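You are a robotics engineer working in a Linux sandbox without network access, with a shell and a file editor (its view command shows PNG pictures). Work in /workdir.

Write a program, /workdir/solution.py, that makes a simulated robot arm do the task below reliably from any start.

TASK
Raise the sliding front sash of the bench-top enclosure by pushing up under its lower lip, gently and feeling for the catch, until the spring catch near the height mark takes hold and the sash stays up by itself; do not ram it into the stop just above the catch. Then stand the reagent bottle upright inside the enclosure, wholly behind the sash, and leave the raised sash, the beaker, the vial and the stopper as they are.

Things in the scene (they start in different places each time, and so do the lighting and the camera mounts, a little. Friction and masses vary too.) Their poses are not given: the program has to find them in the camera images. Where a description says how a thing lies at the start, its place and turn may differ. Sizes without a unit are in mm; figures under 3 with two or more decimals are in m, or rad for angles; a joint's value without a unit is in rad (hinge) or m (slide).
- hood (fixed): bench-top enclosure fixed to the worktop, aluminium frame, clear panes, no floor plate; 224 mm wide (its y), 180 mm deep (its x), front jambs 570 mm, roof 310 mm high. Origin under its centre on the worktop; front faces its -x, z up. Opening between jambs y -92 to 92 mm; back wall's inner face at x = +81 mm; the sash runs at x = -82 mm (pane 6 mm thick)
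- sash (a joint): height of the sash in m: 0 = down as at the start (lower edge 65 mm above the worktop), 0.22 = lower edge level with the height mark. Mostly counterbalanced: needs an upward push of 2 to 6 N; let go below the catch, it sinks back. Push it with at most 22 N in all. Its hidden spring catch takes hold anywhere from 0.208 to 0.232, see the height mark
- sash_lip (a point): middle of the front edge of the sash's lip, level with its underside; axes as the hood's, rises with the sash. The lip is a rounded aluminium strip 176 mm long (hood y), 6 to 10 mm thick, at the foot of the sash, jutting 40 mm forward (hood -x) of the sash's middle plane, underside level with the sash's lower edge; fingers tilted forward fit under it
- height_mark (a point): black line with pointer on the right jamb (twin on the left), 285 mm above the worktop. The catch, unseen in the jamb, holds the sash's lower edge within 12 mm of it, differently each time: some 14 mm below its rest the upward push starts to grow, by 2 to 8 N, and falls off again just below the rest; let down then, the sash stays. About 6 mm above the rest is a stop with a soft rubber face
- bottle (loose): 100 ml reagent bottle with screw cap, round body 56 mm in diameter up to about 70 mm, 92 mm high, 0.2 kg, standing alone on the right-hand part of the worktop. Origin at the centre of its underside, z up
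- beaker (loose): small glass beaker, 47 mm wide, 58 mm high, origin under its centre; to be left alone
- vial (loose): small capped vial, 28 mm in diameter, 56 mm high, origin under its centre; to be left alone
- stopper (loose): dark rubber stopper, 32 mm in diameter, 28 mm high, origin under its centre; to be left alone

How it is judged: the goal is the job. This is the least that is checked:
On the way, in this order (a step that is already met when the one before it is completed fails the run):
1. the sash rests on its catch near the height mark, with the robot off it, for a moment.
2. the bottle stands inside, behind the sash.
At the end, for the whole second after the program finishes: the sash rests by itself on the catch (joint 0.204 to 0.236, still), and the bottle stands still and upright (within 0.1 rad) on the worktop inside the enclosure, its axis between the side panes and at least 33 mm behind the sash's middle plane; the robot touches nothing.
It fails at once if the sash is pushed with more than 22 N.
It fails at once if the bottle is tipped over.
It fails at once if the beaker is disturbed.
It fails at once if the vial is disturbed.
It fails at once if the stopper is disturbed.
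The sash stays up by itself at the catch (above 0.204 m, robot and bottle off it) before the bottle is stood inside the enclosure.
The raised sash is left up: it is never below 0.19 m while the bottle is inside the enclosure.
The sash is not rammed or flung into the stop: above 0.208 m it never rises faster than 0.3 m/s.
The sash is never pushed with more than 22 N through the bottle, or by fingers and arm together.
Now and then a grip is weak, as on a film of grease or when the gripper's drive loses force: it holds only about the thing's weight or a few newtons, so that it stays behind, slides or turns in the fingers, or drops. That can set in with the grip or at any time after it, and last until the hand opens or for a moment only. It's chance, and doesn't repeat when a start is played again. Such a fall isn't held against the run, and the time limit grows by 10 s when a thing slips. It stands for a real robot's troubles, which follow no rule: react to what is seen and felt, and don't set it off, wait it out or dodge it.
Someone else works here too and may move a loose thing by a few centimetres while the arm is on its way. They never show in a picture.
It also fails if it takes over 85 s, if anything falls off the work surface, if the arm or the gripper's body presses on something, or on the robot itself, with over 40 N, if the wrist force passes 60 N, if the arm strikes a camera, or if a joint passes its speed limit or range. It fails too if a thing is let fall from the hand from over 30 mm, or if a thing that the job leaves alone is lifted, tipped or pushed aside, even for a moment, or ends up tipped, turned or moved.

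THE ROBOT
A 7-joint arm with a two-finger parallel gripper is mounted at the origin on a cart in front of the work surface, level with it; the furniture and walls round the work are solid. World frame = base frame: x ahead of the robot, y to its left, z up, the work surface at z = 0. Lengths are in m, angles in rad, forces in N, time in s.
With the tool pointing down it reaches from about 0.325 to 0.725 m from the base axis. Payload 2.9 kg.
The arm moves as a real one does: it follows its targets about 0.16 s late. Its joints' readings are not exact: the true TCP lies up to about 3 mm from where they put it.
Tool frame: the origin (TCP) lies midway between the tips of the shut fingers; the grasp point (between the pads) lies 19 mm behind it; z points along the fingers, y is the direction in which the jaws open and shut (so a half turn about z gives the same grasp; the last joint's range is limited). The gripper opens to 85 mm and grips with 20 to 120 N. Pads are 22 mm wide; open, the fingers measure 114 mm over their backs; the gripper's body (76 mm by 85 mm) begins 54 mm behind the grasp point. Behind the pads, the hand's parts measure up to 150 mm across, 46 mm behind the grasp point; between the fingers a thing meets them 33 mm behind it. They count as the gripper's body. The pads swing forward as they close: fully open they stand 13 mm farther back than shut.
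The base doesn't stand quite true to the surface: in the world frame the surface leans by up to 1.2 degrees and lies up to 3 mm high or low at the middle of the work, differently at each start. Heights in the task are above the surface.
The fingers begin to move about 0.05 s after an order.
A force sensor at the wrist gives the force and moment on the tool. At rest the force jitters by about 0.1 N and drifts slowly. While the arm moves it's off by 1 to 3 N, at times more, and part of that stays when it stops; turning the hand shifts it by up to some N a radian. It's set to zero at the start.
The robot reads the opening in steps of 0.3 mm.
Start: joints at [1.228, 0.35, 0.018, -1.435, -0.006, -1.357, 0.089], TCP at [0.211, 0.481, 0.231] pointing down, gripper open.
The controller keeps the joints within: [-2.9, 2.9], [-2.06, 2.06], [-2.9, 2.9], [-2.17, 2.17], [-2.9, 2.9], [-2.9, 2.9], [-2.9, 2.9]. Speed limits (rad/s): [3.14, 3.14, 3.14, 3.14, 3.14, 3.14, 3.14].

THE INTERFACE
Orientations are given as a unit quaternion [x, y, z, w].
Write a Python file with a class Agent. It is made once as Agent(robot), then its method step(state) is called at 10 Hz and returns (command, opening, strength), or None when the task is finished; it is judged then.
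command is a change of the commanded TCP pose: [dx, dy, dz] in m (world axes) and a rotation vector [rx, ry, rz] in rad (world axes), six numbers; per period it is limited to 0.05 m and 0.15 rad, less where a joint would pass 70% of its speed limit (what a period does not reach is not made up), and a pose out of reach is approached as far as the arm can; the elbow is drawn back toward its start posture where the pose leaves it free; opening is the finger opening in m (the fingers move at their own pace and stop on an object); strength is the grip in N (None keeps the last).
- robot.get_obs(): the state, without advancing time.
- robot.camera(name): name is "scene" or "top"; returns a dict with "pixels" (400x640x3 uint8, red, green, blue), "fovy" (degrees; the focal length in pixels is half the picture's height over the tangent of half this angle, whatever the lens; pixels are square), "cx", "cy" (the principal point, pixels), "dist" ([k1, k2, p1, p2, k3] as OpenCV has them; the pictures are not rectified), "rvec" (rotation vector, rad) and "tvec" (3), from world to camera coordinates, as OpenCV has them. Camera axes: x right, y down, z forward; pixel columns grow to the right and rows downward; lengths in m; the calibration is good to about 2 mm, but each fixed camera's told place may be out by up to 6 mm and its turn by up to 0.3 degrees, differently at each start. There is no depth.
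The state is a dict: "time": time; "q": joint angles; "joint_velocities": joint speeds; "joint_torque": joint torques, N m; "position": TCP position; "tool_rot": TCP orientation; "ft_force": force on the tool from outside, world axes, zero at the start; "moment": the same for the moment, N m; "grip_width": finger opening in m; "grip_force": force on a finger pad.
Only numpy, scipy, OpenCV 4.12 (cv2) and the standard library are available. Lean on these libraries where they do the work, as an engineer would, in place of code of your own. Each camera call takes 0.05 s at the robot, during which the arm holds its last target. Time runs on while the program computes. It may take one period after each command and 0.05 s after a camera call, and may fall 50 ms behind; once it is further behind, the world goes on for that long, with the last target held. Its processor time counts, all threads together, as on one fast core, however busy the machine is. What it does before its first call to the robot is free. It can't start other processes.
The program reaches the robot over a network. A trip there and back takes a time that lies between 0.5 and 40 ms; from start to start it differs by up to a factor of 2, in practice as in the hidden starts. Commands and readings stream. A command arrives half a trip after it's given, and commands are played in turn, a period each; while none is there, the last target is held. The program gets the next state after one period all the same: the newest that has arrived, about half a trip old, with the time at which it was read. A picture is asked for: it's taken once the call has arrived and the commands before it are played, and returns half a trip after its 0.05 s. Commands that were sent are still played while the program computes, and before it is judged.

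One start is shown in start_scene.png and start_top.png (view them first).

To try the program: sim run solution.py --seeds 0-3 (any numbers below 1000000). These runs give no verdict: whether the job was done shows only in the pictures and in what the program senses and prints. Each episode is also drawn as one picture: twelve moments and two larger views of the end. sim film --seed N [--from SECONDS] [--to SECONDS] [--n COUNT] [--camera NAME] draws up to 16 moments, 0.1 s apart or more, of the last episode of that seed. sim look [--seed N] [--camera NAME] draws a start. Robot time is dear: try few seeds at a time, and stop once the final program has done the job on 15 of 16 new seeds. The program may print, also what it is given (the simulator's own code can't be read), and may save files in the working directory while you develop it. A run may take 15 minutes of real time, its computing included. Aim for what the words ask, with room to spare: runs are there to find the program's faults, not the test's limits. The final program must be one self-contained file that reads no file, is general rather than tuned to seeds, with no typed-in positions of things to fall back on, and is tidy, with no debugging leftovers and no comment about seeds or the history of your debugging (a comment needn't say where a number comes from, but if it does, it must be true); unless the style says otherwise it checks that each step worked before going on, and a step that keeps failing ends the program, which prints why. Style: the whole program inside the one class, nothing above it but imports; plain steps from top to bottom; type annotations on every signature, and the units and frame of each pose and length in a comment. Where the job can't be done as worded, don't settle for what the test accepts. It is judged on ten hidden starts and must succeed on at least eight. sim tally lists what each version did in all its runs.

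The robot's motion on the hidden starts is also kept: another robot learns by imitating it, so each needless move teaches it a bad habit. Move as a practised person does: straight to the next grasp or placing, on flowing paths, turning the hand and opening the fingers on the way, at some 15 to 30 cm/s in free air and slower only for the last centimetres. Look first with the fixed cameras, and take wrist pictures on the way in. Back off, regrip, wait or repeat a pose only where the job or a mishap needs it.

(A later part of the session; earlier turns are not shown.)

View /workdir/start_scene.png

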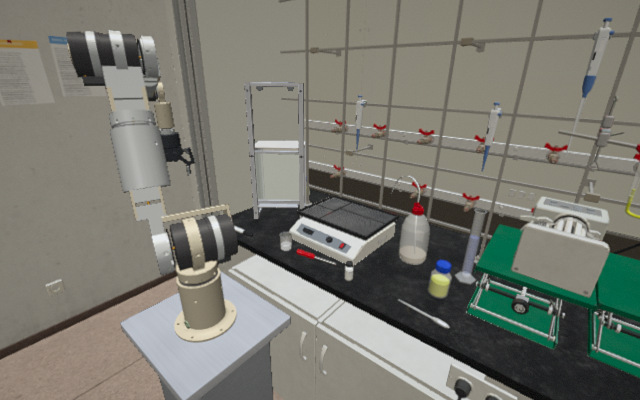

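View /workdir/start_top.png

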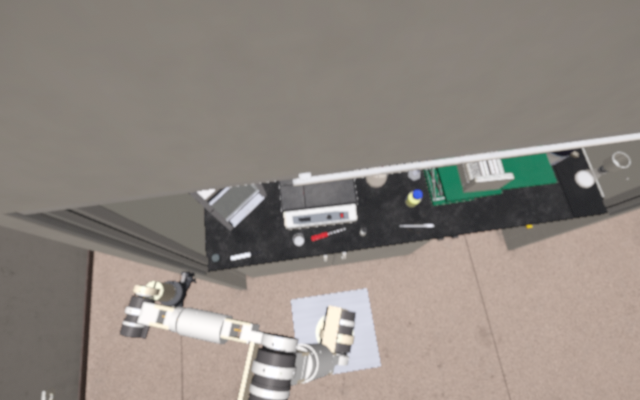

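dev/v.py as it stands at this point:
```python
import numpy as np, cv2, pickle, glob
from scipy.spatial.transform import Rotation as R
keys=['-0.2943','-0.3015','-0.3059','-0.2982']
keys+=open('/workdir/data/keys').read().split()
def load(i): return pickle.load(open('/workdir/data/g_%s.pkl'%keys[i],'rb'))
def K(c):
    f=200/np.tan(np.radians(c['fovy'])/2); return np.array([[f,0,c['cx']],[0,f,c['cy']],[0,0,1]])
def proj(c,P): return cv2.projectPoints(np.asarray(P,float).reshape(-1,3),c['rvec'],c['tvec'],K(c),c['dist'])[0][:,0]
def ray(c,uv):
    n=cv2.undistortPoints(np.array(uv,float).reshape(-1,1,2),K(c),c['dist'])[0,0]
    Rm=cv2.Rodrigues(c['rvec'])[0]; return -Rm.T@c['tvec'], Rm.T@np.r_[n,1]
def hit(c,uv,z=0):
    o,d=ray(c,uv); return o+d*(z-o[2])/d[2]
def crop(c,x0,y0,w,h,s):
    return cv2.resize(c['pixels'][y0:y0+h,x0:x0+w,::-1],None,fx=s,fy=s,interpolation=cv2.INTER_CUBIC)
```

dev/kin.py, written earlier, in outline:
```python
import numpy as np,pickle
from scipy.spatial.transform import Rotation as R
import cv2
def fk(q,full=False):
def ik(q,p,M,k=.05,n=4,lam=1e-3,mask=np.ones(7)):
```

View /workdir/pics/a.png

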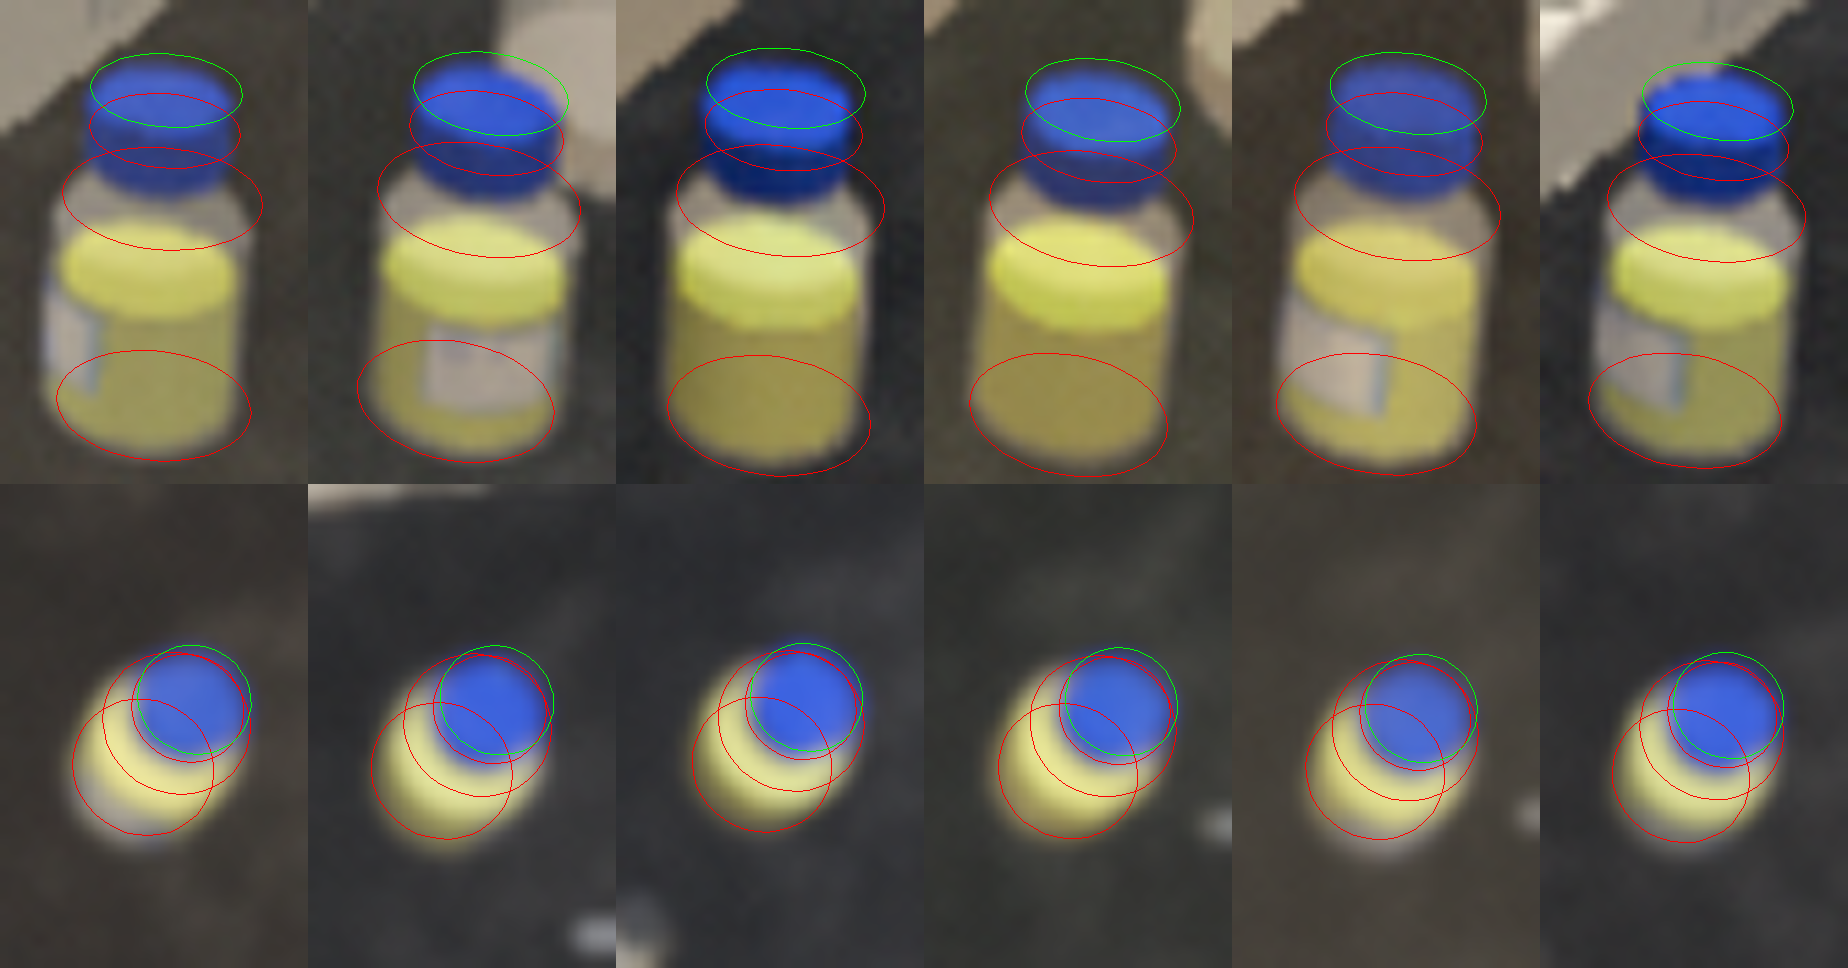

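```bash
cd /workdir; cat > solution.py <<'E'
from typing import Any, Callable, Generator, Iterator, Optional

import cv2
import numpy as np
from scipy import ndimage
from scipy.interpolate import BSpline
from scipy.optimize import least_squares
from scipy.spatial.transform import Rotation


class Agent:
    """Raises the enclosure's sash onto its catch, then stands the bottle inside.

    Units are m, rad, s and N. Positions are in the world frame unless a comment says otherwise.
    A "pose" is [x, y, z, heading, pitch]: the hold point between the pads (m, world), the turn
    of the fingers about world z and their tilt below the horizontal (rad). The jaws stay level.
    """

    PERIOD = 0.1  # s
    LAG = 0.17  # s by which the readings follow the targets
    HOLD = 0.017  # m from the hold point to the TCP, along the fingers
    SHOULDER = np.array([0.0, 0.0, 0.228])  # m, world
    HAND = 0.296  # m from the wrist joint to the hold point
    FOLDED = 0.385  # m, least distance from shoulder to wrist that the elbow's range allows
    LIP_X = -0.122  # m, hood frame: front edge of the lip
    LIP_Z = 0.065  # m, hood frame: underside of the lip with the sash down

    def __init__(self, robot: Any) -> None:
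        self.robot = robot
        self.state: dict = {}
        self.opening = 0.085  # m, ordered finger opening
        self.steps = self.job()

    def step(self, state: dict) -> Optional[tuple]:
        self.state = state
        try:
            return next(self.steps, None)
        except RuntimeError as reason:
            print("Stopped:", reason)
            return None

    # ------------------------------------------------------------------ the job

    def job(self) -> Iterator[tuple]:
        self.start_motion()
        top, scene = self.robot.camera("top"), self.robot.camera("scene")
        self.hood = self.find_hood(top, scene)
        yield from self.raise_sash()

    def raise_sash(self) -> Iterator[tuple]:
        self.opening = 0.0
        under = self.lip_pose(0.0, -0.032)
        yield from self.follow([self.lip_pose(-0.09, 0.10), self.lip_pose(-0.05, -0.032), under,
                                self.lip_pose(0.0, 0.0)], end_speed=0.04)
        yield from self.follow([self.lip_pose(-0.004 * h / 0.17, h) for h in np.linspace(0.02, 0.165, 6)],
                               speed=0.13, end_speed=0.02)
        yield from self.follow([self.lip_pose(-0.004, 0.235)], speed=0.015, until=lambda: self.state["ft_force"][2] < -14 or np.linalg.norm(self.state["ft_force"]) > 16)
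        yield from self.follow([self.pose - [0, 0, 0.03, 0, 0]], speed=0.03)
        yield from self.wait(0.3)

    def lip_pose(self, ahead: float, height: float) -> np.ndarray:
        """Pose with the hold point `ahead` (m, hood x) of the lip's edge and `height` (m) above its start."""
        at = self.from_hood(self.hood, np.array([self.LIP_X + ahead, 0.03, self.LIP_Z + height]))
        return self.reachable(np.r_[at, self.hood[3] - 0.2, 0.6])

    # ------------------------------------------------------------------ motion

    def start_motion(self) -> None:
        """Takes the arm's present pose as the planned and the commanded one."""
        self.sent_tcp = self.state["position"].copy()  # m, world: sum of all commands
        self.sent_turn = Rotation.from_quat(self.state["tool_rot"])
        jaws, fingers = self.sent_turn.as_matrix().T[1:]
        self.pose = np.r_[self.sent_tcp - self.HOLD * fingers, np.arctan2(jaws[0], -jaws[1]), np.pi / 2]
        self.speed = 0.0  # m/s along the planned path
        self.trail = [np.r_[self.state["time"], self.sent_tcp, self.sent_turn.as_quat()]]

    @staticmethod
    def turn_of(pose: np.ndarray) -> Rotation:
        """Tool orientation (world) of a pose."""
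        return Rotation.from_euler("ZYZ", [pose[3], np.pi / 2 + pose[4], np.pi])

    def reachable(self, pose: np.ndarray) -> np.ndarray:
        """The pose, pitched down as far as is needed to keep the wrist away from the shoulder."""
        arm = pose[:3] - self.SHOULDER  # m, world
        along = arm[0] * np.cos(pose[3]) + arm[1] * np.sin(pose[3])
        cosine = (arm @ arm + self.HAND ** 2 - self.FOLDED ** 2) / (2 * self.HAND * np.hypot(along, arm[2]))
        if cosine >= 1:
            return pose
        return np.r_[pose[:4], max(pose[4], np.arccos(cosine) - np.arctan2(arm[2], along))]

    def order(self, pose: np.ndarray, trim: bool = True) -> tuple:
        """One period's command towards a pose; `trim` also takes out part of the tracking error."""
        turn = self.turn_of(pose)
        tcp = pose[:3] + turn.apply([0, 0, self.HOLD])
        command = np.r_[tcp - self.sent_tcp, (turn * self.sent_turn.inv()).as_rotvec()]
        now = self.state["time"]
        if now > self.trail[-1][0] + 0.01:
            self.trail.append(np.r_[now, self.trail[-1][1:]])
        trail = np.array(self.trail[-8:])
        due = np.array([np.interp(now - self.LAG, trail[:, 0], column) for column in trail.T[1:]])
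        error = np.r_[due[:3] - self.state["position"],
                      (Rotation.from_quat(due[3:]) * Rotation.from_quat(self.state["tool_rot"]).inv()).as_rotvec()]
        self.error = error
        if trim:
            command += 0.1 * error
        quat = turn.as_quat()
        self.trail.append(np.r_[now + self.PERIOD, tcp, quat * np.sign(quat @ trail[-1, 4:])])
        self.pose, self.sent_tcp, self.sent_turn = pose, tcp, turn
        return command, self.opening, 60.0

    def follow(self, poses: list, speed: float = 0.28, end_speed: float = 0.0,
               until: Callable[[], bool] = lambda: False, trim: bool = True) -> Generator[tuple, None, bool]:
        """Moves on a smooth curve past the poses to the last (speeds in m/s). True if `until` ended it."""
        corners = np.array([self.pose] + poses)
        degree = min(2, len(poses))
        knots = np.r_[[0] * degree, np.linspace(0, 1, len(corners) - degree + 1), [1] * degree]
        path = np.array([self.reachable(p) for p in BSpline(knots, corners, degree)(np.linspace(0, 1, 120))])
        moves = np.diff(path, axis=0) * [1, 1, 1, 0.25, 0.25]  # m; a turn of 1 rad counts as 0.25 m
        lengths = np.linalg.norm(moves, axis=1) + 1e-9
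        bend = np.linalg.norm(np.diff(moves / lengths[:, None], axis=0), axis=1) / lengths[1:]  # 1/m
        accel = 0.5  # m/s^2
        speeds = np.r_[min(self.speed, speed), np.minimum(speed, np.sqrt(accel / (bend + 1e-6))), end_speed]
        for i in range(1, len(path)):
            speeds[i] = min(speeds[i], np.sqrt(speeds[i - 1] ** 2 + 2 * accel * lengths[i - 1]))
        for i in range(len(path) - 2, -1, -1):
            speeds[i] = min(speeds[i], np.sqrt(speeds[i + 1] ** 2 + 2 * accel * lengths[i]))
        times = np.r_[0, np.cumsum(2 * lengths / (speeds[1:] + speeds[:-1]))]
        count = max(1, round(times[-1] / self.PERIOD))
        for t in np.linspace(0, times[-1], count + 1)[1:]:
            if until():
                self.speed = 0.0
                return True
            yield self.order(np.array([np.interp(t, times, column) for column in path.T]), trim)
        self.speed = end_speed
        return False

    def wait(self, seconds: float) -> Iterator[tuple]:
        self.speed = 0.0
        for _ in range(round(seconds / self.PERIOD)):
            yield self.order(self.pose, trim=False)

    # ------------------------------------------------------------------ vision

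    @staticmethod
    def project(view: dict, points: np.ndarray) -> np.ndarray:
        """Pixels [column, row] of points (m, world), in an array of the same layout."""
        focal = view["pixels"].shape[0] / 2 / np.tan(np.radians(view["fovy"]) / 2)
        lens = np.array([[focal, 0, view["cx"]], [0, focal, view["cy"]], [0, 0, 1]])
        pixels = cv2.projectPoints(points.reshape(-1, 3), view["rvec"], view["tvec"], lens, view["dist"])[0]
        return pixels.reshape(*points.shape[:-1], 2)

    @staticmethod
    def sample(image: np.ndarray, pixels: np.ndarray) -> np.ndarray:
        return ndimage.map_coordinates(image, [pixels[..., 1], pixels[..., 0]], order=1, mode="nearest")

    @staticmethod
    def grey(view: dict) -> np.ndarray:
        return cv2.cvtColor(view["pixels"], cv2.COLOR_RGB2GRAY).astype(np.float32)

    @staticmethod
    def from_hood(hood: np.ndarray, points: np.ndarray) -> np.ndarray:
        """Points (m, hood frame) in the world; hood is [x, y, z, yaw] (m, rad, world)."""
        return Rotation.from_rotvec([0, 0, hood[3]]).apply(points) + hood[:3]

    def lip_candidates(self, top: dict) -> list:
        """Hood poses, best first, at which the top view has a bright strip of the lip's size on dark ground."""
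        cell = 0.004  # m
        x, y = np.meshgrid(np.arange(0.3, 0.75, cell), np.arange(-0.6, 0.6, cell), indexing="ij")  # m, world
        plan = self.sample(self.grey(top), self.project(top, np.dstack([x, y, np.full_like(x, self.LIP_Z)])))
        along = np.linspace(-0.076, 0.076, 5)
        bright = [(depth, side) for depth in (0.009, 0.019) for side in along]  # m from the lip, hood axes
        dark = [(-0.012, side) for side in along[:4]] + [(0.004, -0.1), (0.0, 0.104)]
        found = []
        for yaw in np.arange(-1.0, 1.01, 0.05):
            shifts = np.array(bright + dark) @ [[np.cos(yaw), np.sin(yaw)], [-np.sin(yaw), np.cos(yaw)]] / cell
            probes = [cv2.warpAffine(plan, np.array([[1, 0, -dy], [0, 1, -dx]]), plan.shape[::-1],
                                     borderMode=cv2.BORDER_REPLICATE) for dx, dy in shifts]
            score = np.min(probes[:len(bright)], axis=0) - np.max(probes[len(bright):], axis=0)
            best = np.unravel_index(score.argmax(), score.shape)
            found.append((score[best], [x[best] - self.LIP_X * np.cos(yaw), y[best] - self.LIP_X * np.sin(yaw), 0, yaw]))
        return [np.array(hood) for _, hood in sorted(found, reverse=True)[:6]]

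    def find_edge(self, view: dict, hood: np.ndarray, points: np.ndarray, along: list, outward: list) -> tuple:
        """Pixels and image normals of the bright-to-dark edge near points (m, hood frame, as are the directions)."""
        pixels, further, outside = (self.project(view, self.from_hood(hood, points + 0.001 * np.array(shift)))
                                    for shift in ([0, 0, 0], along, outward))
        normals = (further - pixels)[:, ::-1] * [1, -1]
        normals *= np.sign(np.sum((outside - pixels) * normals, axis=1, keepdims=True))
        normals /= np.linalg.norm(normals, axis=1, keepdims=True)
        offsets = np.arange(-5, 5.01, 0.125)  # pixels
        profile = self.sample(self.grey(view), pixels[:, None] + offsets[:, None] * normals[:, None])
        slope = ndimage.gaussian_filter1d(profile, 6, axis=1, order=1, mode="nearest")
        return pixels + offsets[slope.argmin(axis=1), None] * normals, normals

    def find_marks(self, scene: dict, expected: np.ndarray) -> tuple:
        """Pixels of the two height marks near the expected pixels, and the contrast of the fainter."""
        dark_line = ndimage.gaussian_filter(self.grey(scene), (1.0, 1.1), order=(2, 0))
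        shifts = np.dstack(np.meshgrid(*[np.arange(-6, 6.1, 0.25)] * 2))  # pixels
        response = self.sample(dark_line, expected[:, None, None] + shifts)
        both = ndimage.maximum_filter(response, (1, 5, 9)).min(axis=0)
        shifts = shifts.reshape(-1, 2)
        near = np.abs(shifts - shifts[both.argmax()]).max(axis=1) < 2.5
        return expected + shifts[(response.reshape(2, -1) * near).argmax(axis=1)], both.max()

    def find_hood(self, top: dict, scene: dict) -> np.ndarray:
        """Hood pose [x, y, z, yaw] (m, rad, world), fitted to the lip's edges and the height marks."""
        edges = [  # view, points (m, hood frame), direction along the edge, outward direction, weight
            (top, np.linspace([-0.121, -0.07, 0.068], [-0.121, 0.07, 0.068], 8), [0, 1, 0], [-1, 0, 0], 0.7),
            (top, np.array([[-0.11, 0.087, 0.07]]), [1, 0, 0], [0, 1, 0], 1.0),
            (top, np.array([[-0.11, -0.087, 0.07]]), [1, 0, 0], [0, -1, 0], 1.0),
            (scene, np.linspace([-0.12, -0.06, 0.065], [-0.12, 0.06, 0.065], 6), [0, 1, 0], [0, 0, -1], 0.7)]
        marks = np.array([[-0.092, 0.102, 0.285], [-0.092, -0.102, 0.285]])  # m, hood frame
        for guess in self.lip_candidates(top):
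            seen = [self.find_edge(view, guess, points, along, outward) for view, points, along, outward, _ in edges]
            seen_marks, contrast = self.find_marks(scene, self.project(scene, self.from_hood(guess, marks)))

            def misfit(hood: np.ndarray) -> np.ndarray:
                parts = [weight * np.sum((self.project(view, self.from_hood(hood, points)) - pixels) * normals, axis=1)
                         for (view, points, _, _, weight), (pixels, normals) in zip(edges, seen)]
                parts.append(0.5 * (self.project(scene, self.from_hood(hood, marks)) - seen_marks).ravel())
                return np.concatenate(parts + [[hood[2] / 0.007]])

            fit = least_squares(misfit, guess, x_scale=[0.01, 0.01, 0.01, 0.1], loss="soft_l1")
            if contrast > 8 and np.std(fit.fun) < 1.2:
                return fit.x
        raise RuntimeError("the enclosure's lip and height marks were not found")
E
cat > dev/tail.py <<'E'


import pickle as _pk
_A = Agent
class _Rob:
    def __init__(s, r, ag): s.r=r; s.ag=ag; s.pics=[]
    def camera(s, n):
        c=s.r.camera(n); s.pics.append((n,s.ag.state.get('time'),c)); return c
    def get_obs(s): return s.r.get_obs()
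class Agent(_A):
    def __init__(self, robot):
        self._r=_Rob(robot,self); self._log=[]; super().__init__(self._r)
    def step(self, s):
        c=super().step(s)
        g=self.steps; nm=[]
        while g is not None and g.gi_frame is not None: nm.append('%s:%d'%(g.gi_code.co_name,g.gi_frame.f_lineno)); g=g.gi_yieldfrom
        self._log.append(dict(s=s,c=c,pose=self.pose.copy(),err=getattr(self,'error',None),at=nm))
        if c is None or len(self._log)%10==0:
            key='%.5f'%[p for p in self._r.pics if p[0]=='scene'][0][2]['tvec'][0]
            if c is None: print('KEY',key)
            with open('/workdir/data/r_%s.pkl'%key,'wb') as f: _pk.dump(dict(log=self._log,hood=getattr(self,'hood',None)),f)
            if c is None:
                with open('/workdir/data/p_%s.pkl'%key,'wb') as f: _pk.dump(self._r.pics,f)
        return c
E
cat > dev/show.py <<'E'
import sys,pickle,numpy as np
from v import keys
np.set_printoptions(precision=3,suppress=True,linewidth=220)
k=sys.argv[1]
if k[0]!='-': k='%.5f'%pickle.load(open('/workdir/data/g_%s.pkl'%keys[int(k)],'rb'))['scene'][0]['tvec'][0]
d=pickle.load(open('/workdir/data/r_%s.pkl'%k,'rb'));h=d['hood'];print(h)
a,b=map(float,sys.argv[2:4]) if len(sys.argv)>3 else (0,99)
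from scipy.spatial.transform import Rotation as R
Hh=R.from_rotvec([0,0,-h[3]])
f=lambda v,m:' '.join(m%x for x in v)
for l in d['log']:
    s=l['s']
    if a<=s['time']<=b:
        r=R.from_quat(s['tool_rot']);c=Hh.apply(s['position']-r.apply([0,0,.017])-h[:3])*1000
        print('%5.2f'%s['time'],f(c,'%6.1f'),'|',f(l['pose'][3:],'%5.2f'),'| F',f(Hh.apply(s['ft_force']),'%5.1f'),'| e',f(l['err'][:3]*1000,'%3.0f') if l['err'] is not None else '','| q',f(s['q'],'%5.2f'),'| %4.1f %3.0f'%(s['grip_width']*1000,s['grip_force']),l['at'][-2] if len(l['at'])>1 else '')
E
cat > dev/go.sh <<'E'
cd /workdir; cat solution.py dev/tail.py > dev/logged.py; sim run dev/logged.py --seeds $1
E
cat > dev/off.py <<'E'
import sys;sys.path.insert(0,'/workdir')
from v import *
from kin import *
from solution import Agent
class Rob:
    def __init__(s,d): s.d=d
    def camera(s,n): return s.d[n][0]
for i in range(16):
  for k in (0.01,.1):
    d=load(i);a=Agent(Rob(d));q=Q0.copy();p,M,_=fk(q);t=0;Q=[];E=[]
    while True:
        x,A,_=fk(q)
        c=a.step(dict(time=t,position=x,tool_rot=R.from_matrix(A).as_quat(),ft_force=np.zeros(3),grip_width=.056,grip_force=60))
        if c is None:break
        M=Agent.turn_of(a.pose).as_matrix();p=a.sent_tcp;q=ik(q,p,M,k);Q.append(q);E.append(np.linalg.norm(fk(q)[0]-p));t+=.1
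    Q=np.array(Q);print(i,a.hood,'T %.1f q4 %.2f err %.4f'%(t,Q[:,3].min(),max(E)),np.abs(np.diff(Q,axis=0)).max(0)*10,np.abs(Q).max(0))
E
cd dev; python3 off.py
```

```text
0 [0.598 0.326 0.009 0.349] T 10.7 q4 -2.17 err 0.0000 [0.376 0.974 0.614 0.605 0.967 0.903 1.406] [1.959 0.992 1.315 2.167 0.681 1.338 1.47 ]
0 [0.598 0.326 0.009 0.349] T 10.7 q4 -2.16 err 0.0000 [0.389 0.834 0.639 0.605 0.959 0.72  1.4  ] [1.948 0.898 1.386 2.16  0.647 1.338 1.311]
1 [0.592 0.374 0.002 0.665] T 10.7 q4 -2.12 err 0.0000 [0.44  0.591 0.445 0.603 0.252 0.872 0.395] [1.847 0.607 1.178 2.125 0.164 1.338 0.418]
1 [0.592 0.374 0.002 0.665] T 10.7 q4 -2.12 err 0.0000 [0.447 0.568 0.456 0.603 0.315 0.872 0.39 ] [1.848 0.586 1.186 2.119 0.284 1.338 0.405]
2 [0.611 0.325 0.004 0.368] T 10.8 q4 -2.16 err 0.0000 [0.349 0.94  0.623 0.585 0.87  0.872 1.272] [1.899 1.009 1.286 2.156 0.623 1.338 1.334]
2 [0.611 0.325 0.004 0.368] T 10.8 q4 -2.15 err 0.0000 [0.442 0.752 0.724 0.585 0.859 0.708 1.264] [1.894 0.895 1.343 2.145 0.571 1.338 1.194]
3 [0.56  0.326 0.    0.575] T 11.3 q4 -2.13 err 0.0000 [0.623 0.551 0.591 0.606 0.229 0.674 0.374] [2.139 0.509 1.432 2.126 0.138 1.341 0.614]
3 [0.56  0.326 0.    0.575] T 11.3 q4 -2.12 err 0.0000 [0.574 0.565 0.553 0.606 0.281 0.674 0.375] [2.117 0.518 1.452 2.124 0.288 1.341 0.476]
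4 [0.603 0.345 0.004 0.37 ] T 10.7 q4 -2.16 err 0.0000 [0.456 1.066 0.73  0.599 1.044 0.935 1.509] [1.922 1.131 1.272 2.161 0.719 1.337 1.502]
4 [0.603 0.345 0.004 0.37 ] T 10.7 q4 -2.15 err 0.0000 [0.553 0.776 0.836 0.599 1.023 0.747 1.493] [1.917 0.982 1.344 2.15  0.653 1.337 1.332]
5 [0.614 0.357 0.005 0.435] T 10.6 q4 -2.15 err 0.0000 [0.533 0.991 0.856 0.602 1.015 0.877 1.456] [1.86  1.095 1.229 2.149 0.633 1.337 1.291]
5 [0.614 0.357 0.005 0.435] T 10.6 q4 -2.14 err 0.0000 [0.625 0.723 0.955 0.602 0.961 0.827 1.414] [1.862 0.927 1.284 2.135 0.566 1.337 1.15 ]
6 [0.538 0.321 0.014 0.495] T 11.5 q4 -2.14 err 0.0000 [0.647 0.56  0.603 0.612 0.359 0.605 0.626] [2.28  0.538 1.523 2.142 0.34  1.342 0.959]
6 [0.538 0.321 0.014 0.495] T 11.5 q4 -2.14 err 0.0000 [0.554 0.59  0.542 0.612 0.364 0.599 0.629] [2.225 0.625 1.557 2.143 0.361 1.342 0.73 ]
7 [0.598 0.364 0.01  0.421] T 10.6 q4 -2.16 err 0.0000 [0.499 1.084 0.788 0.61  1.114 0.959 1.569] [1.93  1.112 1.26  2.162 0.735 1.337 1.468]
7 [0.598 0.364 0.01  0.421] T 10.6 q4 -2.15 err 0.0000 [0.591 0.788 0.886 0.61  1.079 0.778 1.543] [1.927 0.952 1.33  2.15  0.671 1.337 1.313]
8 [0.581 0.368 0.002 0.634] T 10.8 q4 -2.13 err 0.0000 [0.453 0.598 0.457 0.606 0.311 0.822 0.484] [1.951 0.604 1.265 2.13  0.199 1.339 0.508]
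8 [0.581 0.368 0.002 0.634] T 10.8 q4 -2.12 err 0.0000 [0.447 0.587 0.456 0.606 0.352 0.822 0.482] [1.949 0.59  1.278 2.125 0.276 1.339 0.498]
9 [0.624 0.333 0.001 0.624] T 10.7 q4 -2.11 err 0.0000 [0.455 0.544 0.458 0.582 0.174 0.819 0.195] [1.686 0.579 1.101 2.115 0.194 1.338 0.276]
9 [0.624 0.333 0.001 0.624] T 10.7 q4 -2.11 err 0.0000 [0.464 0.523 0.468 0.582 0.273 0.818 0.212] [1.686 0.565 1.101 2.109 0.28  1.338 0.267]
10 [0.586 0.33  0.011 0.398] T 10.7 q4 -2.16 err 0.0000 [0.443 0.78  0.597 0.598 0.802 0.789 1.183] [2.012 0.826 1.351 2.163 0.565 1.339 1.267]
10 [0.586 0.33  0.011 0.398] T 10.7 q4 -2.16 err 0.0000 [0.307 0.766 0.484 0.598 0.802 0.703 1.183] [1.997 0.78  1.407 2.159 0.548 1.339 1.148]
11 [ 0.521  0.337 -0.006  0.368] T 11.2 q4 -2.16 err 0.0000 [0.564 0.616 0.685 0.637 0.557 0.665 1.071] [2.249 0.748 1.436 2.159 0.404 1.34  1.266]
11 [ 0.521  0.337 -0.006  0.368] T 11.2 q4 -2.16 err 0.0000 [0.485 0.666 0.587 0.638 0.563 0.659 1.075] [2.209 0.851 1.507 2.158 0.402 1.34  1.14 ]
12 [ 0.574  0.374 -0.002  0.415] T 10.6 q4 -2.16 err 0.0000 [0.477 1.042 0.71  0.641 1.062 0.951 1.576] [2.009 1.091 1.291 2.163 0.69  1.337 1.505]
12 [ 0.574  0.374 -0.002  0.415] T 10.6 q4 -2.15 err 0.0000 [0.547 0.84  0.789 0.641 1.043 0.803 1.562] [2.002 0.97  1.361 2.154 0.635 1.337 1.339]
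13 [0.628 0.368 0.002 0.436] T 10.6 q4 -2.14 err 0.0000 [0.778 1.016 1.2   0.601 1.106 0.932 1.631] [1.792 1.21  1.174 2.139 0.642 1.336 1.313]
13 [0.628 0.368 0.002 0.436] T 10.6 q4 -2.12 err 0.0000 [0.854 0.908 1.278 0.601 1.012 0.943 1.544] [1.799 0.999 1.232 2.124 0.575 1.336 1.169]
14 [0.611 0.34  0.005 0.661] T 10.8 q4 -2.11 err 0.0000 [0.518 0.52  0.513 0.587 0.202 0.803 0.161] [1.742 0.529 1.133 2.113 0.173 1.339 0.213]
14 [0.611 0.34  0.005 0.661] T 10.8 q4 -2.11 err 0.0000 [0.518 0.51  0.513 0.587 0.266 0.802 0.221] [1.742 0.523 1.132 2.108 0.225 1.339 0.21 ]
15 [0.607 0.365 0.    0.365] T 10.7 q4 -2.16 err 0.0000 [0.691 1.162 1.028 0.617 1.242 0.868 1.816] [1.885 1.317 1.224 2.157 0.815 1.336 1.651]
15 [0.607 0.365 0.    0.365] T 10.7 q4 -2.14 err 0.0000 [0.802 0.841 1.149 0.617 1.176 0.82  1.758] [1.888 1.115 1.31  2.142 0.723 1.336 1.448]
```

```bash
cd /workdir; sh dev/go.sh 11; cd dev; python3 show.py 11
```

```text
seed 11: ran (12.08 s, 0.07 s of it while the program computed)
  peaks (forces smoothed over 0.04 s; joint_speed as a share of its limit): {'wrist_N': 25.79, 'joint_speed': 0.32}
  printed:
    KEY -0.28606
seed 11 drawn, picture: /workdir/pics/film_18_11.png
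1 run
[ 0.521  0.337 -0.006  0.366]
 0.00 -237.3  245.5  253.7 |  1.14  1.56 | F   0.0   0.0   0.0 | e   0   0   0 | q  1.22  0.35  0.02 -1.43 -0.01 -1.36  0.09 | 85.5   0 raise_sash:53
 0.28 -237.2  245.3  254.2 |  1.12  1.55 | F  -0.1  -0.2  -0.4 | e   2  -3  -2 | q  1.22  0.35  0.02 -1.43 -0.01 -1.36  0.09 | 79.9   0 raise_sash:53
 0.38 -235.4  244.1  255.3 |  1.09  1.54 | F   0.3   0.1   0.6 | e  -0  -3  -3 | q  1.22  0.34  0.02 -1.44 -0.01 -1.35  0.10 | 66.2   0 raise_sash:53
 0.48 -235.0  239.1  252.9 |  1.04  1.52 | F  -0.1  -0.0  -0.2 | e  -2   0  -1 | q  1.23  0.34  0.01 -1.46 -0.01 -1.33  0.11 | 51.7   0 raise_sash:53
 0.58 -234.7  232.9  249.8 |  0.98  1.50 | F   0.0   0.7  -0.0 | e  -2   2  -0 | q  1.23  0.32 -0.00 -1.48 -0.01 -1.31  0.13 | 36.2   0 raise_sash:53
 0.68 -233.8  224.3  245.9 |  0.91  1.46 | F   0.1   0.1  -0.3 | e  -3   3   1 | q  1.23  0.31 -0.02 -1.52 -0.01 -1.27  0.15 | 20.2   0 raise_sash:53
 0.78 -232.9  213.0  240.9 |  0.83  1.43 | F   0.9  -0.4  -0.1 | e  -3   4   1 | q  1.24  0.28 -0.04 -1.57 -0.01 -1.23  0.19 |  4.8   0 raise_sash:53
 0.88 -232.3  199.2  234.5 |  0.76  1.40 | F   0.1  -0.8   0.4 | e  -1   4   1 | q  1.24  0.26 -0.07 -1.62 -0.01 -1.18  0.24 |  0.0   0 raise_sash:53
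 0.98 -230.2  183.9  227.5 |  0.68  1.37 | F   0.0  -0.4   0.2 | e  -1   3   1 | q  1.25  0.23 -0.09 -1.68 -0.02 -1.12  0.29 |  0.0   0 raise_sash:53
 1.08 -227.9  167.9  219.9 |  0.61  1.34 | F  -0.8   0.4  -0.0 | e  -1   3   0 | q  1.26  0.20 -0.12 -1.74 -0.03 -1.06  0.36 |  0.0   0 raise_sash:53
 1.18 -225.4  151.6  211.7 |  0.53  1.30 | F  -0.2  -0.2  -0.6 | e  -1   2   0 | q  1.27  0.18 -0.14 -1.80 -0.06 -1.00  0.43 |  0.0   0 raise_sash:53
 1.28 -222.7  135.3  203.0 |  0.46  1.27 | F  -0.1   1.0  -0.1 | e  -1   2   0 | q  1.28  0.16 -0.17 -1.86 -0.09 -0.93  0.51 |  0.0   0 raise_sash:53
 1.38 -219.9  119.1  193.8 |  0.38  1.24 | F  -0.4  -0.6  -0.3 | e  -1   2   1 | q  1.29  0.15 -0.20 -1.92 -0.13 -0.87  0.60 |  0.0   0 raise_sash:53
 1.48 -216.9  102.9  183.8 |  0.32  1.22 | F  -0.4  -1.1  -0.2 | e  -1   2   1 | q  1.31  0.14 -0.22 -1.97 -0.17 -0.81  0.69 |  0.0   0 raise_sash:53
 1.58 -213.7   87.2  173.1 |  0.27  1.20 | F  -0.6   0.6   0.1 | e  -1   1   1 | q  1.32  0.14 -0.25 -2.02 -0.22 -0.76  0.79 |  0.0   0 raise_sash:53
 1.68 -210.2   72.9  163.7 |  0.23  1.19 | F  -0.2   0.0   0.2 | e  -1  -0  -1 | q  1.34  0.14 -0.28 -2.06 -0.27 -0.70  0.89 |  0.0   0 raise_sash:53
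 1.78 -207.1   60.7  153.0 |  0.20  1.18 | F   0.3  -0.3   0.4 | e   0  -1  -2 | q  1.35  0.15 -0.31 -2.10 -0.32 -0.65  0.98 |  0.0   0 raise_sash:53
 1.88 -204.4   51.4  142.8 |  0.18  1.19 | F  -0.5  -0.2  -0.1 | e   1  -2  -3 | q  1.37  0.17 -0.34 -2.12 -0.35 -0.61  1.05 |  0.0   0 raise_sash:53
 1.98 -202.0   44.7  133.8 |  0.17  1.20 | F  -0.5  -0.2  -0.4 | e   1  -3  -3 | q  1.39  0.20 -0.37 -2.14 -0.37 -0.58  1.09 |  0.0   0 raise_sash:53
 2.08 -199.3   40.0  124.4 |  0.17  1.20 | F  -0.6   0.1   0.6 | e   1  -3  -1 | q  1.39  0.22 -0.39 -2.15 -0.37 -0.55  1.10 |  0.0   0 raise_sash:53
 2.18 -196.2   36.9  113.1 |  0.17  1.21 | F  -0.2  -0.1  -0.4 | e   1  -4   1 | q  1.38  0.25 -0.39 -2.15 -0.36 -0.52  1.10 |  0.0   0 raise_sash:53
 2.28 -192.0   33.5  100.6 |  0.17  1.20 | F  -0.2  -1.0   0.7 | e   0  -3   1 | q  1.36  0.29 -0.39 -2.15 -0.34 -0.49  1.10 |  0.0   0 raise_sash:53
 2.38 -186.0   31.1   85.7 |  0.17  1.18 | F   0.3  -0.4   0.5 | e  -2  -2   2 | q  1.34  0.33 -0.39 -2.15 -0.33 -0.45  1.09 |  0.0   0 raise_sash:53
 2.48 -179.6   32.1   68.5 |  0.17  1.15 | F  -0.0  -0.3   0.3 | e  -1  -3   2 | q  1.33  0.39 -0.39 -2.15 -0.33 -0.39  1.09 |  0.0   0 raise_sash:53
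 2.58 -172.5   31.2   53.1 |  0.17  1.12 | F  -0.2  -0.2  -0.1 | e   0  -1   0 | q  1.33  0.44 -0.40 -2.15 -0.33 -0.33  1.11 |  0.0   0 raise_sash:53
 2.68 -165.3   29.0   41.7 |  0.17  1.08 | F  -0.1  -0.2  -0.0 | e   1   2  -0 | q  1.35  0.49 -0.44 -2.15 -0.34 -0.28  1.13 |  0.0   0 raise_sash:53
 2.78 -157.5   27.2   35.0 |  0.17  1.04 | F   0.1  -0.8   0.4 | e   2   4   0 | q  1.38  0.54 -0.48 -2.15 -0.34 -0.23  1.15 |  0.0   0 raise_sash:53
 2.88 -147.9   27.1   33.5 |  0.17  1.01 | F  -0.2  -0.2  -0.4 | e   2   4   0 | q  1.42  0.58 -0.53 -2.14 -0.34 -0.18  1.17 |  0.0   0 raise_sash:53
 2.98 -138.9   27.4   36.5 |  0.17  0.99 | F  -0.1   0.4  -0.1 | e   3   4  -0 | q  1.46  0.62 -0.59 -2.13 -0.34 -0.15  1.18 |  0.0   0 raise_sash:53
 3.08 -132.3   27.9   43.1 |  0.17  0.99 | F  -0.2  -0.3   0.1 | e   4   4  -1 | q  1.50  0.64 -0.63 -2.13 -0.33 -0.13  1.19 |  0.0   0 raise_sash:53
 3.18 -128.1   28.5   51.7 |  0.17  0.98 | F  -0.7  -0.1  -0.2 | e   4   3  -0 | q  1.54  0.64 -0.67 -2.12 -0.32 -0.13  1.19 |  0.0   0 raise_sash:55
 3.28 -124.8   30.0   59.5 |  0.17  0.97 | F  -0.1   0.1  -0.3 | e   3   1   1 | q  1.56  0.64 -0.69 -2.11 -0.31 -0.13  1.18 |  0.0   0 raise_sash:55
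 3.38 -123.5   29.8   66.1 |  0.17  0.96 | F  -0.4   0.4  -1.1 | e   1   1   1 | q  1.58  0.64 -0.71 -2.11 -0.29 -0.13  1.17 |  0.0   0 raise_sash:55
 3.48 -124.4   29.2   74.6 |  0.17  0.94 | F  -2.4  -0.3  -5.4 | e   2   2   0 | q  1.60  0.63 -0.73 -2.11 -0.29 -0.15  1.15 | -0.0   2 raise_sash:55
 3.58 -124.4   29.4   86.4 |  0.17  0.93 | F  -4.8  -1.0  -4.6 | e   2   1   0 | q  1.64  0.62 -0.76 -2.10 -0.28 -0.17  1.14 | -0.0   3 raise_sash:55
 3.68 -124.5   29.6   98.8 |  0.17  0.91 | F  -4.8   0.0  -4.7 | e   1   1   1 | q  1.67  0.61 -0.80 -2.10 -0.27 -0.18  1.14 | -0.0   3 raise_sash:55
 3.78 -124.7   29.8  111.2 |  0.17  0.89 | F  -4.3  -0.7  -5.4 | e   1   1   1 | q  1.71  0.60 -0.83 -2.10 -0.27 -0.20  1.14 | -0.0   3 raise_sash:55
 3.88 -124.8   30.0  123.7 |  0.17  0.87 | F  -4.0  -0.2  -5.5 | e   1   1   1 | q  1.75  0.59 -0.87 -2.10 -0.27 -0.21  1.14 | -0.0   3 raise_sash:55
 3.98 -124.9   30.2  136.1 |  0.17  0.85 | F  -3.9  -0.5  -5.0 | e   1   0   1 | q  1.79  0.59 -0.91 -2.09 -0.27 -0.23  1.15 | -0.0   3 raise_sash:55
 4.08 -125.1   30.4  148.4 |  0.17  0.83 | F  -4.2  -1.5  -5.4 | e   1   0   1 | q  1.83  0.58 -0.95 -2.09 -0.27 -0.24  1.15 | -0.0   3 raise_sash:55
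 4.18 -125.2   30.6  160.6 |  0.17  0.80 | F  -4.3  -0.3  -6.3 | e   1  -0   1 | q  1.87  0.58 -0.99 -2.09 -0.27 -0.24  1.16 | -0.0   3 raise_sash:55
 4.28 -125.4   30.8  173.0 |  0.17  0.78 | F  -3.7  -0.2  -6.6 | e   1  -1   0 | q  1.91  0.58 -1.03 -2.09 -0.27 -0.25  1.16 | -0.0   3 raise_sash:55
 4.38 -125.5   31.1  185.5 |  0.17  0.76 | F  -2.8  -0.5  -5.2 | e   1  -1  -0 | q  1.95  0.58 -1.07 -2.08 -0.27 -0.26  1.17 | -0.0   3 raise_sash:55
 4.48 -125.7   31.2  197.5 |  0.17  0.74 | F  -2.3  -0.0  -5.1 | e   1  -1  -0 | q  2.00  0.59 -1.11 -2.08 -0.27 -0.26  1.18 | -0.0   3 raise_sash:55
 4.58 -125.8   31.4  208.8 |  0.17  0.73 | F  -2.3  -0.4  -5.3 | e   1  -1   0 | q  2.03  0.60 -1.15 -2.08 -0.27 -0.27  1.19 | -0.0   2 raise_sash:55
 4.68 -125.9   31.6  218.3 |  0.17  0.73 | F  -2.2  -0.9  -5.0 | e   1  -2   2 | q  2.06  0.60 -1.19 -2.08 -0.27 -0.27  1.19 | -0.0   2 raise_sash:57
 4.78 -125.8   31.8  224.9 |  0.17  0.72 | F  -4.0  -1.2  -4.3 | e   1  -2   2 | q  2.08  0.61 -1.21 -2.08 -0.27 -0.27  1.20 | -0.0   3 raise_sash:57
 4.88 -125.7   31.9  228.7 |  0.17  0.72 | F  -5.9  -1.6  -3.9 | e   1  -2   2 | q  2.10  0.62 -1.22 -2.08 -0.27 -0.27  1.20 | -0.0   3 raise_sash:57
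 4.98 -125.7   31.9  231.2 |  0.17  0.72 | F  -6.6  -1.9  -4.2 | e   1  -2   1 | q  2.10  0.62 -1.23 -2.08 -0.27 -0.27  1.20 | -0.0   4 raise_sash:57
 5.08 -125.7   31.9  232.9 |  0.17  0.72 | F  -8.1  -1.1  -4.0 | e   1  -2   0 | q  2.11  0.62 -1.23 -2.08 -0.27 -0.27  1.20 | -0.0   4 raise_sash:57
 5.18 -125.7   31.9  234.5 |  0.17  0.71 | F  -8.4  -0.6  -4.1 | e   0  -2  -0 | q  2.11  0.63 -1.24 -2.08 -0.27 -0.27  1.19 | -0.0   4 raise_sash:57
 5.28 -125.7   31.9  236.0 |  0.17  0.71 | F  -8.2  -0.6  -4.1 | e   0  -2  -0 | q  2.12  0.63 -1.24 -2.08 -0.27 -0.27  1.19 | -0.0   4 raise_sash:57
 5.38 -125.7   31.9  237.3 |  0.17  0.71 | F  -8.5  -0.2  -4.0 | e   0  -2  -0 | q  2.12  0.63 -1.25 -2.08 -0.27 -0.27  1.19 | -0.0   4 raise_sash:57
 5.48 -125.7   31.9  238.7 |  0.17  0.71 | F  -8.4  -0.1  -4.3 | e   0  -2  -0 | q  2.12  0.63 -1.25 -2.08 -0.27 -0.28  1.19 | -0.0   4 raise_sash:57
 5.58 -125.7   31.9  240.1 |  0.17  0.70 | F  -8.7   0.1  -4.1 | e   1  -2  -0 | q  2.13  0.63 -1.26 -2.07 -0.27 -0.28  1.19 | -0.0   4 raise_sash:57
 5.68 -125.7   31.9  241.4 |  0.17  0.70 | F  -8.7   0.3  -4.4 | e   1  -2  -0 | q  2.13  0.63 -1.26 -2.07 -0.26 -0.28  1.19 | -0.0   4 raise_sash:57
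 5.78 -125.7   31.9  242.7 |  0.17  0.70 | F  -8.8   0.3  -4.2 | e   1  -2  -0 | q  2.13  0.63 -1.26 -2.07 -0.26 -0.28  1.18 | -0.0   4 raise_sash:57
 5.88 -125.7   31.9  244.1 |  0.17  0.70 | F  -8.7   0.2  -4.1 | e   1  -2  -0 | q  2.14  0.64 -1.27 -2.07 -0.26 -0.28  1.18 | -0.0   4 raise_sash:57
 5.98 -125.8   31.9  245.4 |  0.17  0.69 | F  -9.0   1.0  -4.1 | e   1  -2  -0 | q  2.14  0.64 -1.27 -2.07 -0.26 -0.28  1.18 | -0.0   4 raise_sash:57
 6.08 -125.8   31.9  246.8 |  0.17  0.69 | F  -9.1   1.5  -4.0 | e   1  -2  -0 | q  2.14  0.64 -1.28 -2.07 -0.26 -0.28  1.18 | -0.0   4 raise_sash:57
 6.18 -125.8   32.0  248.1 |  0.17  0.69 | F  -9.2   1.6  -4.1 | e   1  -2  -0 | q  2.15  0.64 -1.28 -2.07 -0.25 -0.28  1.18 | -0.0   4 raise_sash:57
 6.28 -125.8   31.9  249.4 |  0.17  0.69 | F  -9.3   1.8  -4.1 | e   1  -2  -0 | q  2.15  0.64 -1.28 -2.07 -0.25 -0.28  1.18 | -0.0   4 raise_sash:57
 6.38 -125.8   31.9  250.8 |  0.17  0.68 | F  -9.5   1.9  -4.3 | e   1  -2  -0 | q  2.15  0.64 -1.29 -2.07 -0.25 -0.28  1.18 | -0.0   4 raise_sash:57
 6.48 -125.8   31.9  252.2 |  0.17  0.68 | F  -9.5   2.5  -4.4 | e   1  -2  -0 | q  2.16  0.64 -1.29 -2.07 -0.25 -0.28  1.18 | -0.0   4 raise_sash:57
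 6.58 -125.8   32.0  253.5 |  0.17  0.68 | F  -9.6   2.7  -4.1 | e   1  -2  -0 | q  2.16  0.65 -1.30 -2.07 -0.25 -0.28  1.17 |  0.0   5 raise_sash:57
 6.68 -125.8   32.0  254.8 |  0.17  0.68 | F  -9.7   2.9  -4.3 | e   1  -2  -0 | q  2.16  0.65 -1.30 -2.07 -0.25 -0.28  1.17 |  0.0   5 raise_sash:57
 6.78 -125.8   32.0  256.2 |  0.17  0.67 | F  -9.8   3.1  -4.6 | e   1  -2   0 | q  2.17  0.65 -1.30 -2.07 -0.24 -0.28  1.17 |  0.0   5 raise_sash:57
 6.88 -125.8   32.0  257.5 |  0.17  0.67 | F  -9.8   3.2  -4.2 | e   1  -2   0 | q  2.17  0.65 -1.31 -2.07 -0.24 -0.28  1.17 |  0.0   5 raise_sash:57
 6.98 -125.8   32.0  258.9 |  0.17  0.67 | F  -9.7   3.4  -4.4 | e   1  -2   0 | q  2.17  0.65 -1.31 -2.07 -0.24 -0.28  1.17 |  0.0   5 raise_sash:57
 7.08 -125.8   32.0  260.2 |  0.17  0.67 | F -10.1   3.9  -4.2 | e   1  -2   0 | q  2.18  0.65 -1.32 -2.07 -0.24 -0.28  1.17 |  0.0   5 raise_sash:57
 7.18 -125.8   32.0  261.6 |  0.17  0.66 | F -10.8   4.1  -4.2 | e   1  -2   0 | q  2.18  0.65 -1.32 -2.06 -0.24 -0.29  1.17 |  0.0   5 raise_sash:57
 7.28 -125.9   32.0  262.9 |  0.17  0.66 | F  -9.5   4.3  -5.3 | e   1  -2   0 | q  2.18  0.65 -1.32 -2.06 -0.24 -0.29  1.17 |  0.0   5 raise_sash:57
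 7.38 -126.1   31.9  263.5 |  0.17  0.66 | F  -5.3   4.3 -10.1 | e   1  -2   1 | q  2.19  0.66 -1.33 -2.06 -0.24 -0.29  1.17 |  0.0   5 raise_sash:57
 7.48 -126.2   31.9  264.6 |  0.17  0.66 | F  -4.5   4.6 -10.7 | e   1  -2   1 | q  2.19  0.66 -1.33 -2.06 -0.24 -0.29  1.17 |  0.0   5 raise_sash:57
 7.58 -126.2   31.9  265.9 |  0.17  0.65 | F  -4.8   4.9 -11.0 | e   1  -2   1 | q  2.19  0.66 -1.33 -2.06 -0.23 -0.29  1.16 |  0.0   5 raise_sash:57
 7.68 -126.2   31.9  267.2 |  0.17  0.65 | F  -4.3   5.0 -11.5 | e   1  -2   1 | q  2.19  0.66 -1.34 -2.06 -0.23 -0.29  1.16 |  0.0   6 raise_sash:57
 7.78 -126.3   31.9  268.5 |  0.17  0.65 | F  -3.6   5.1 -12.4 | e   1  -2   1 | q  2.20  0.66 -1.34 -2.06 -0.23 -0.29  1.16 |  0.0   6 raise_sash:57
 7.88 -126.2   32.0  270.2 |  0.17  0.65 | F  -6.1   5.7 -10.9 | e   1  -2   1 | q  2.20  0.66 -1.34 -2.06 -0.23 -0.29  1.16 |  0.0   6 raise_sash:57
 7.98 -125.9   32.0  272.3 |  0.17  0.64 | F -11.2   6.1  -5.0 | e   1  -2   0 | q  2.20  0.66 -1.35 -2.06 -0.23 -0.29  1.16 |  0.0   5 raise_sash:57
 8.08 -125.5   30.3  274.6 |  0.17  0.64 | F  -9.1   3.4  -3.6 | e  -0  -0  -1 | q  2.21  0.66 -1.36 -2.06 -0.23 -0.29  1.16 |  0.0   4 raise_sash:57
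 8.18 -125.1   29.7  276.6 |  0.17  0.64 | F  -6.2   2.6  -4.3 | e  -1   0  -1 | q  2.21  0.67 -1.36 -2.06 -0.23 -0.29  1.16 |  0.0   3 raise_sash:57
 8.28 -125.2   29.7  277.9 |  0.17  0.64 | F  -6.1   2.4  -4.1 | e  -1   0  -1 | q  2.21  0.67 -1.36 -2.06 -0.23 -0.29  1.16 |  0.0   3 raise_sash:57
 8.38 -125.2   29.7  279.2 |  0.17  0.63 | F  -6.2   2.8  -4.1 | e  -1   0  -1 | q  2.21  0.67 -1.37 -2.06 -0.23 -0.29  1.16 |  0.0   3 raise_sash:57
 8.48 -125.2   29.7  280.5 |  0.17  0.63 | F  -5.6   3.1  -4.5 | e  -1   0  -1 | q  2.22  0.67 -1.37 -2.06 -0.23 -0.29  1.16 |  0.0   3 raise_sash:57
 8.58 -125.2   29.7  281.8 |  0.17  0.63 | F  -5.4   3.1  -4.5 | e  -1   0  -1 | q  2.22  0.67 -1.37 -2.06 -0.23 -0.29  1.16 |  0.0   3 raise_sash:57
 8.68 -125.3   29.8  283.0 |  0.17  0.63 | F  -4.2   3.2  -5.5 | e  -1  -0  -1 | q  2.22  0.67 -1.38 -2.06 -0.23 -0.29  1.16 |  0.0   3 raise_sash:57
 8.78 -125.4   29.7  283.8 |  0.17  0.62 | F  -2.5   4.3  -8.0 | e  -1   0  -0 | q  2.22  0.67 -1.38 -2.06 -0.23 -0.29  1.16 |  0.0   4 raise_sash:57
 8.88 -125.6   29.3  284.6 |  0.17  0.62 | F  -2.9   5.2 -10.1 | e  -1   1   0 | q  2.23  0.68 -1.38 -2.06 -0.22 -0.30  1.16 |  0.0   5 raise_sash:57
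 8.98 -125.8   28.9  285.4 |  0.17  0.62 | F  -2.1   5.2 -12.0 | e  -1   1   1 | q  2.23  0.68 -1.39 -2.06 -0.22 -0.30  1.16 |  0.0   5 raise_sash:57
 9.08 -126.1   28.5  286.1 |  0.17  0.62 | F  -3.5   4.7 -11.5 | e  -0   1   1 | q  2.23  0.68 -1.39 -2.06 -0.22 -0.30  1.16 |  0.0   6 raise_sash:57
 9.18 -126.5   28.0  286.9 |  0.17  0.61 | F  -3.9   3.2 -13.5 | e  -0   2   2 | q  2.23  0.68 -1.39 -2.06 -0.22 -0.30  1.16 |  0.0   7 raise_sash:57
 9.28 -126.7   27.7  287.8 |  0.17  0.61 | F  -1.6   4.6 -17.5 | e  -0   3   2 | q  2.23  0.68 -1.39 -2.06 -0.22 -0.30  1.15 |  0.0   7 raise_sash:58
 9.38 -127.1   27.2  288.4 |  0.17  0.61 | F  -4.3   3.9 -17.7 | e   0   3   3 | q  2.24  0.68 -1.40 -2.06 -0.22 -0.30  1.15 |  0.0   8 raise_sash:58
 9.48 -127.1   27.2  288.3 |  0.17  0.61 | F  -3.4   3.4 -17.2 | e   0   3   4 | q  2.24  0.68 -1.40 -2.06 -0.22 -0.30  1.15 |  0.0   8 raise_sash:58
 9.58 -126.9   27.3  288.2 |  0.17  0.61 | F -10.3   1.8 -16.3 | e  -0   3   1 | q  2.24  0.69 -1.40 -2.06 -0.21 -0.30  1.16 |  0.0   9 raise_sash:58
 9.68 -126.5   27.3  287.6 |  0.17  0.61 | F -18.0   3.3 -14.7 | e  -0   3  -1 | q  2.23  0.69 -1.40 -2.06 -0.21 -0.29  1.16 |  0.0  11 raise_sash:58
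 9.78 -126.2   27.3  286.4 |  0.17  0.62 | F -22.4   3.6 -10.7 | e  -1   3  -3 | q  2.23  0.70 -1.40 -2.06 -0.21 -0.28  1.16 |  0.0  11 raise_sash:58
 9.88 -125.9   27.4  284.6 |  0.17  0.62 | F -23.2   2.3  -7.0 | e  -1   3  -4 | q  2.23  0.70 -1.39 -2.06 -0.21 -0.28  1.16 | -0.0   9 raise_sash:58
 9.98 -124.8   28.1  283.4 |  0.17  0.63 | F -15.9   2.3  -5.3 | e  -2   1  -5 | q  2.22  0.71 -1.39 -2.07 -0.20 -0.27  1.16 | -0.0   7 raise_sash:58
10.08 -123.8   28.6  281.9 |  0.17  0.64 | F  -9.3   1.3  -4.2 | e  -3   1  -6 | q  2.22  0.71 -1.38 -2.06 -0.20 -0.26  1.16 | -0.0   4 raise_sash:58
10.18 -123.0   28.7  280.1 |  0.17  0.64 | F  -5.7   1.0  -1.5 | e  -3   0  -7 | q  2.21  0.71 -1.38 -2.06 -0.20 -0.26  1.15 | -0.0   2 raise_sash:58
10.28 -122.9   28.8  277.2 |  0.17  0.65 | F  -6.1   0.3  -1.9 | e  -3   0  -6 | q  2.20  0.71 -1.37 -2.06 -0.20 -0.26  1.15 | -0.0   3 raise_sash:58
10.38 -122.9   28.8  274.3 |  0.17  0.65 | F  -6.8  -0.0  -2.2 | e  -3   0  -6 | q  2.20  0.70 -1.36 -2.06 -0.20 -0.26  1.15 | -0.0   3 raise_sash:58
10.48 -122.5   29.0  271.7 |  0.17  0.65 | F  -0.0   0.0  -0.1 | e  -4  -0  -6 | q  2.19  0.70 -1.36 -2.06 -0.19 -0.26  1.14 | -0.0   0 raise_sash:59
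10.58 -123.0   28.5  267.5 |  0.17  0.65 | F  -0.2  -0.2  -0.2 | e  -3   0  -4 | q  2.18  0.69 -1.35 -2.07 -0.19 -0.26  1.14 |  0.0   0 raise_sash:59
10.68 -123.6   27.0  264.6 |  0.17  0.65 | F  -0.3   0.2   0.2 | e  -3   2  -2 | q  2.18  0.69 -1.34 -2.07 -0.19 -0.26  1.14 |  0.0   0 raise_sash:59
10.78 -123.7   25.4  263.0 |  0.17  0.65 | F  -0.5  -0.1  -0.4 | e  -3   2  -2 | q  2.17  0.69 -1.34 -2.07 -0.19 -0.26  1.14 |  0.0   0
```

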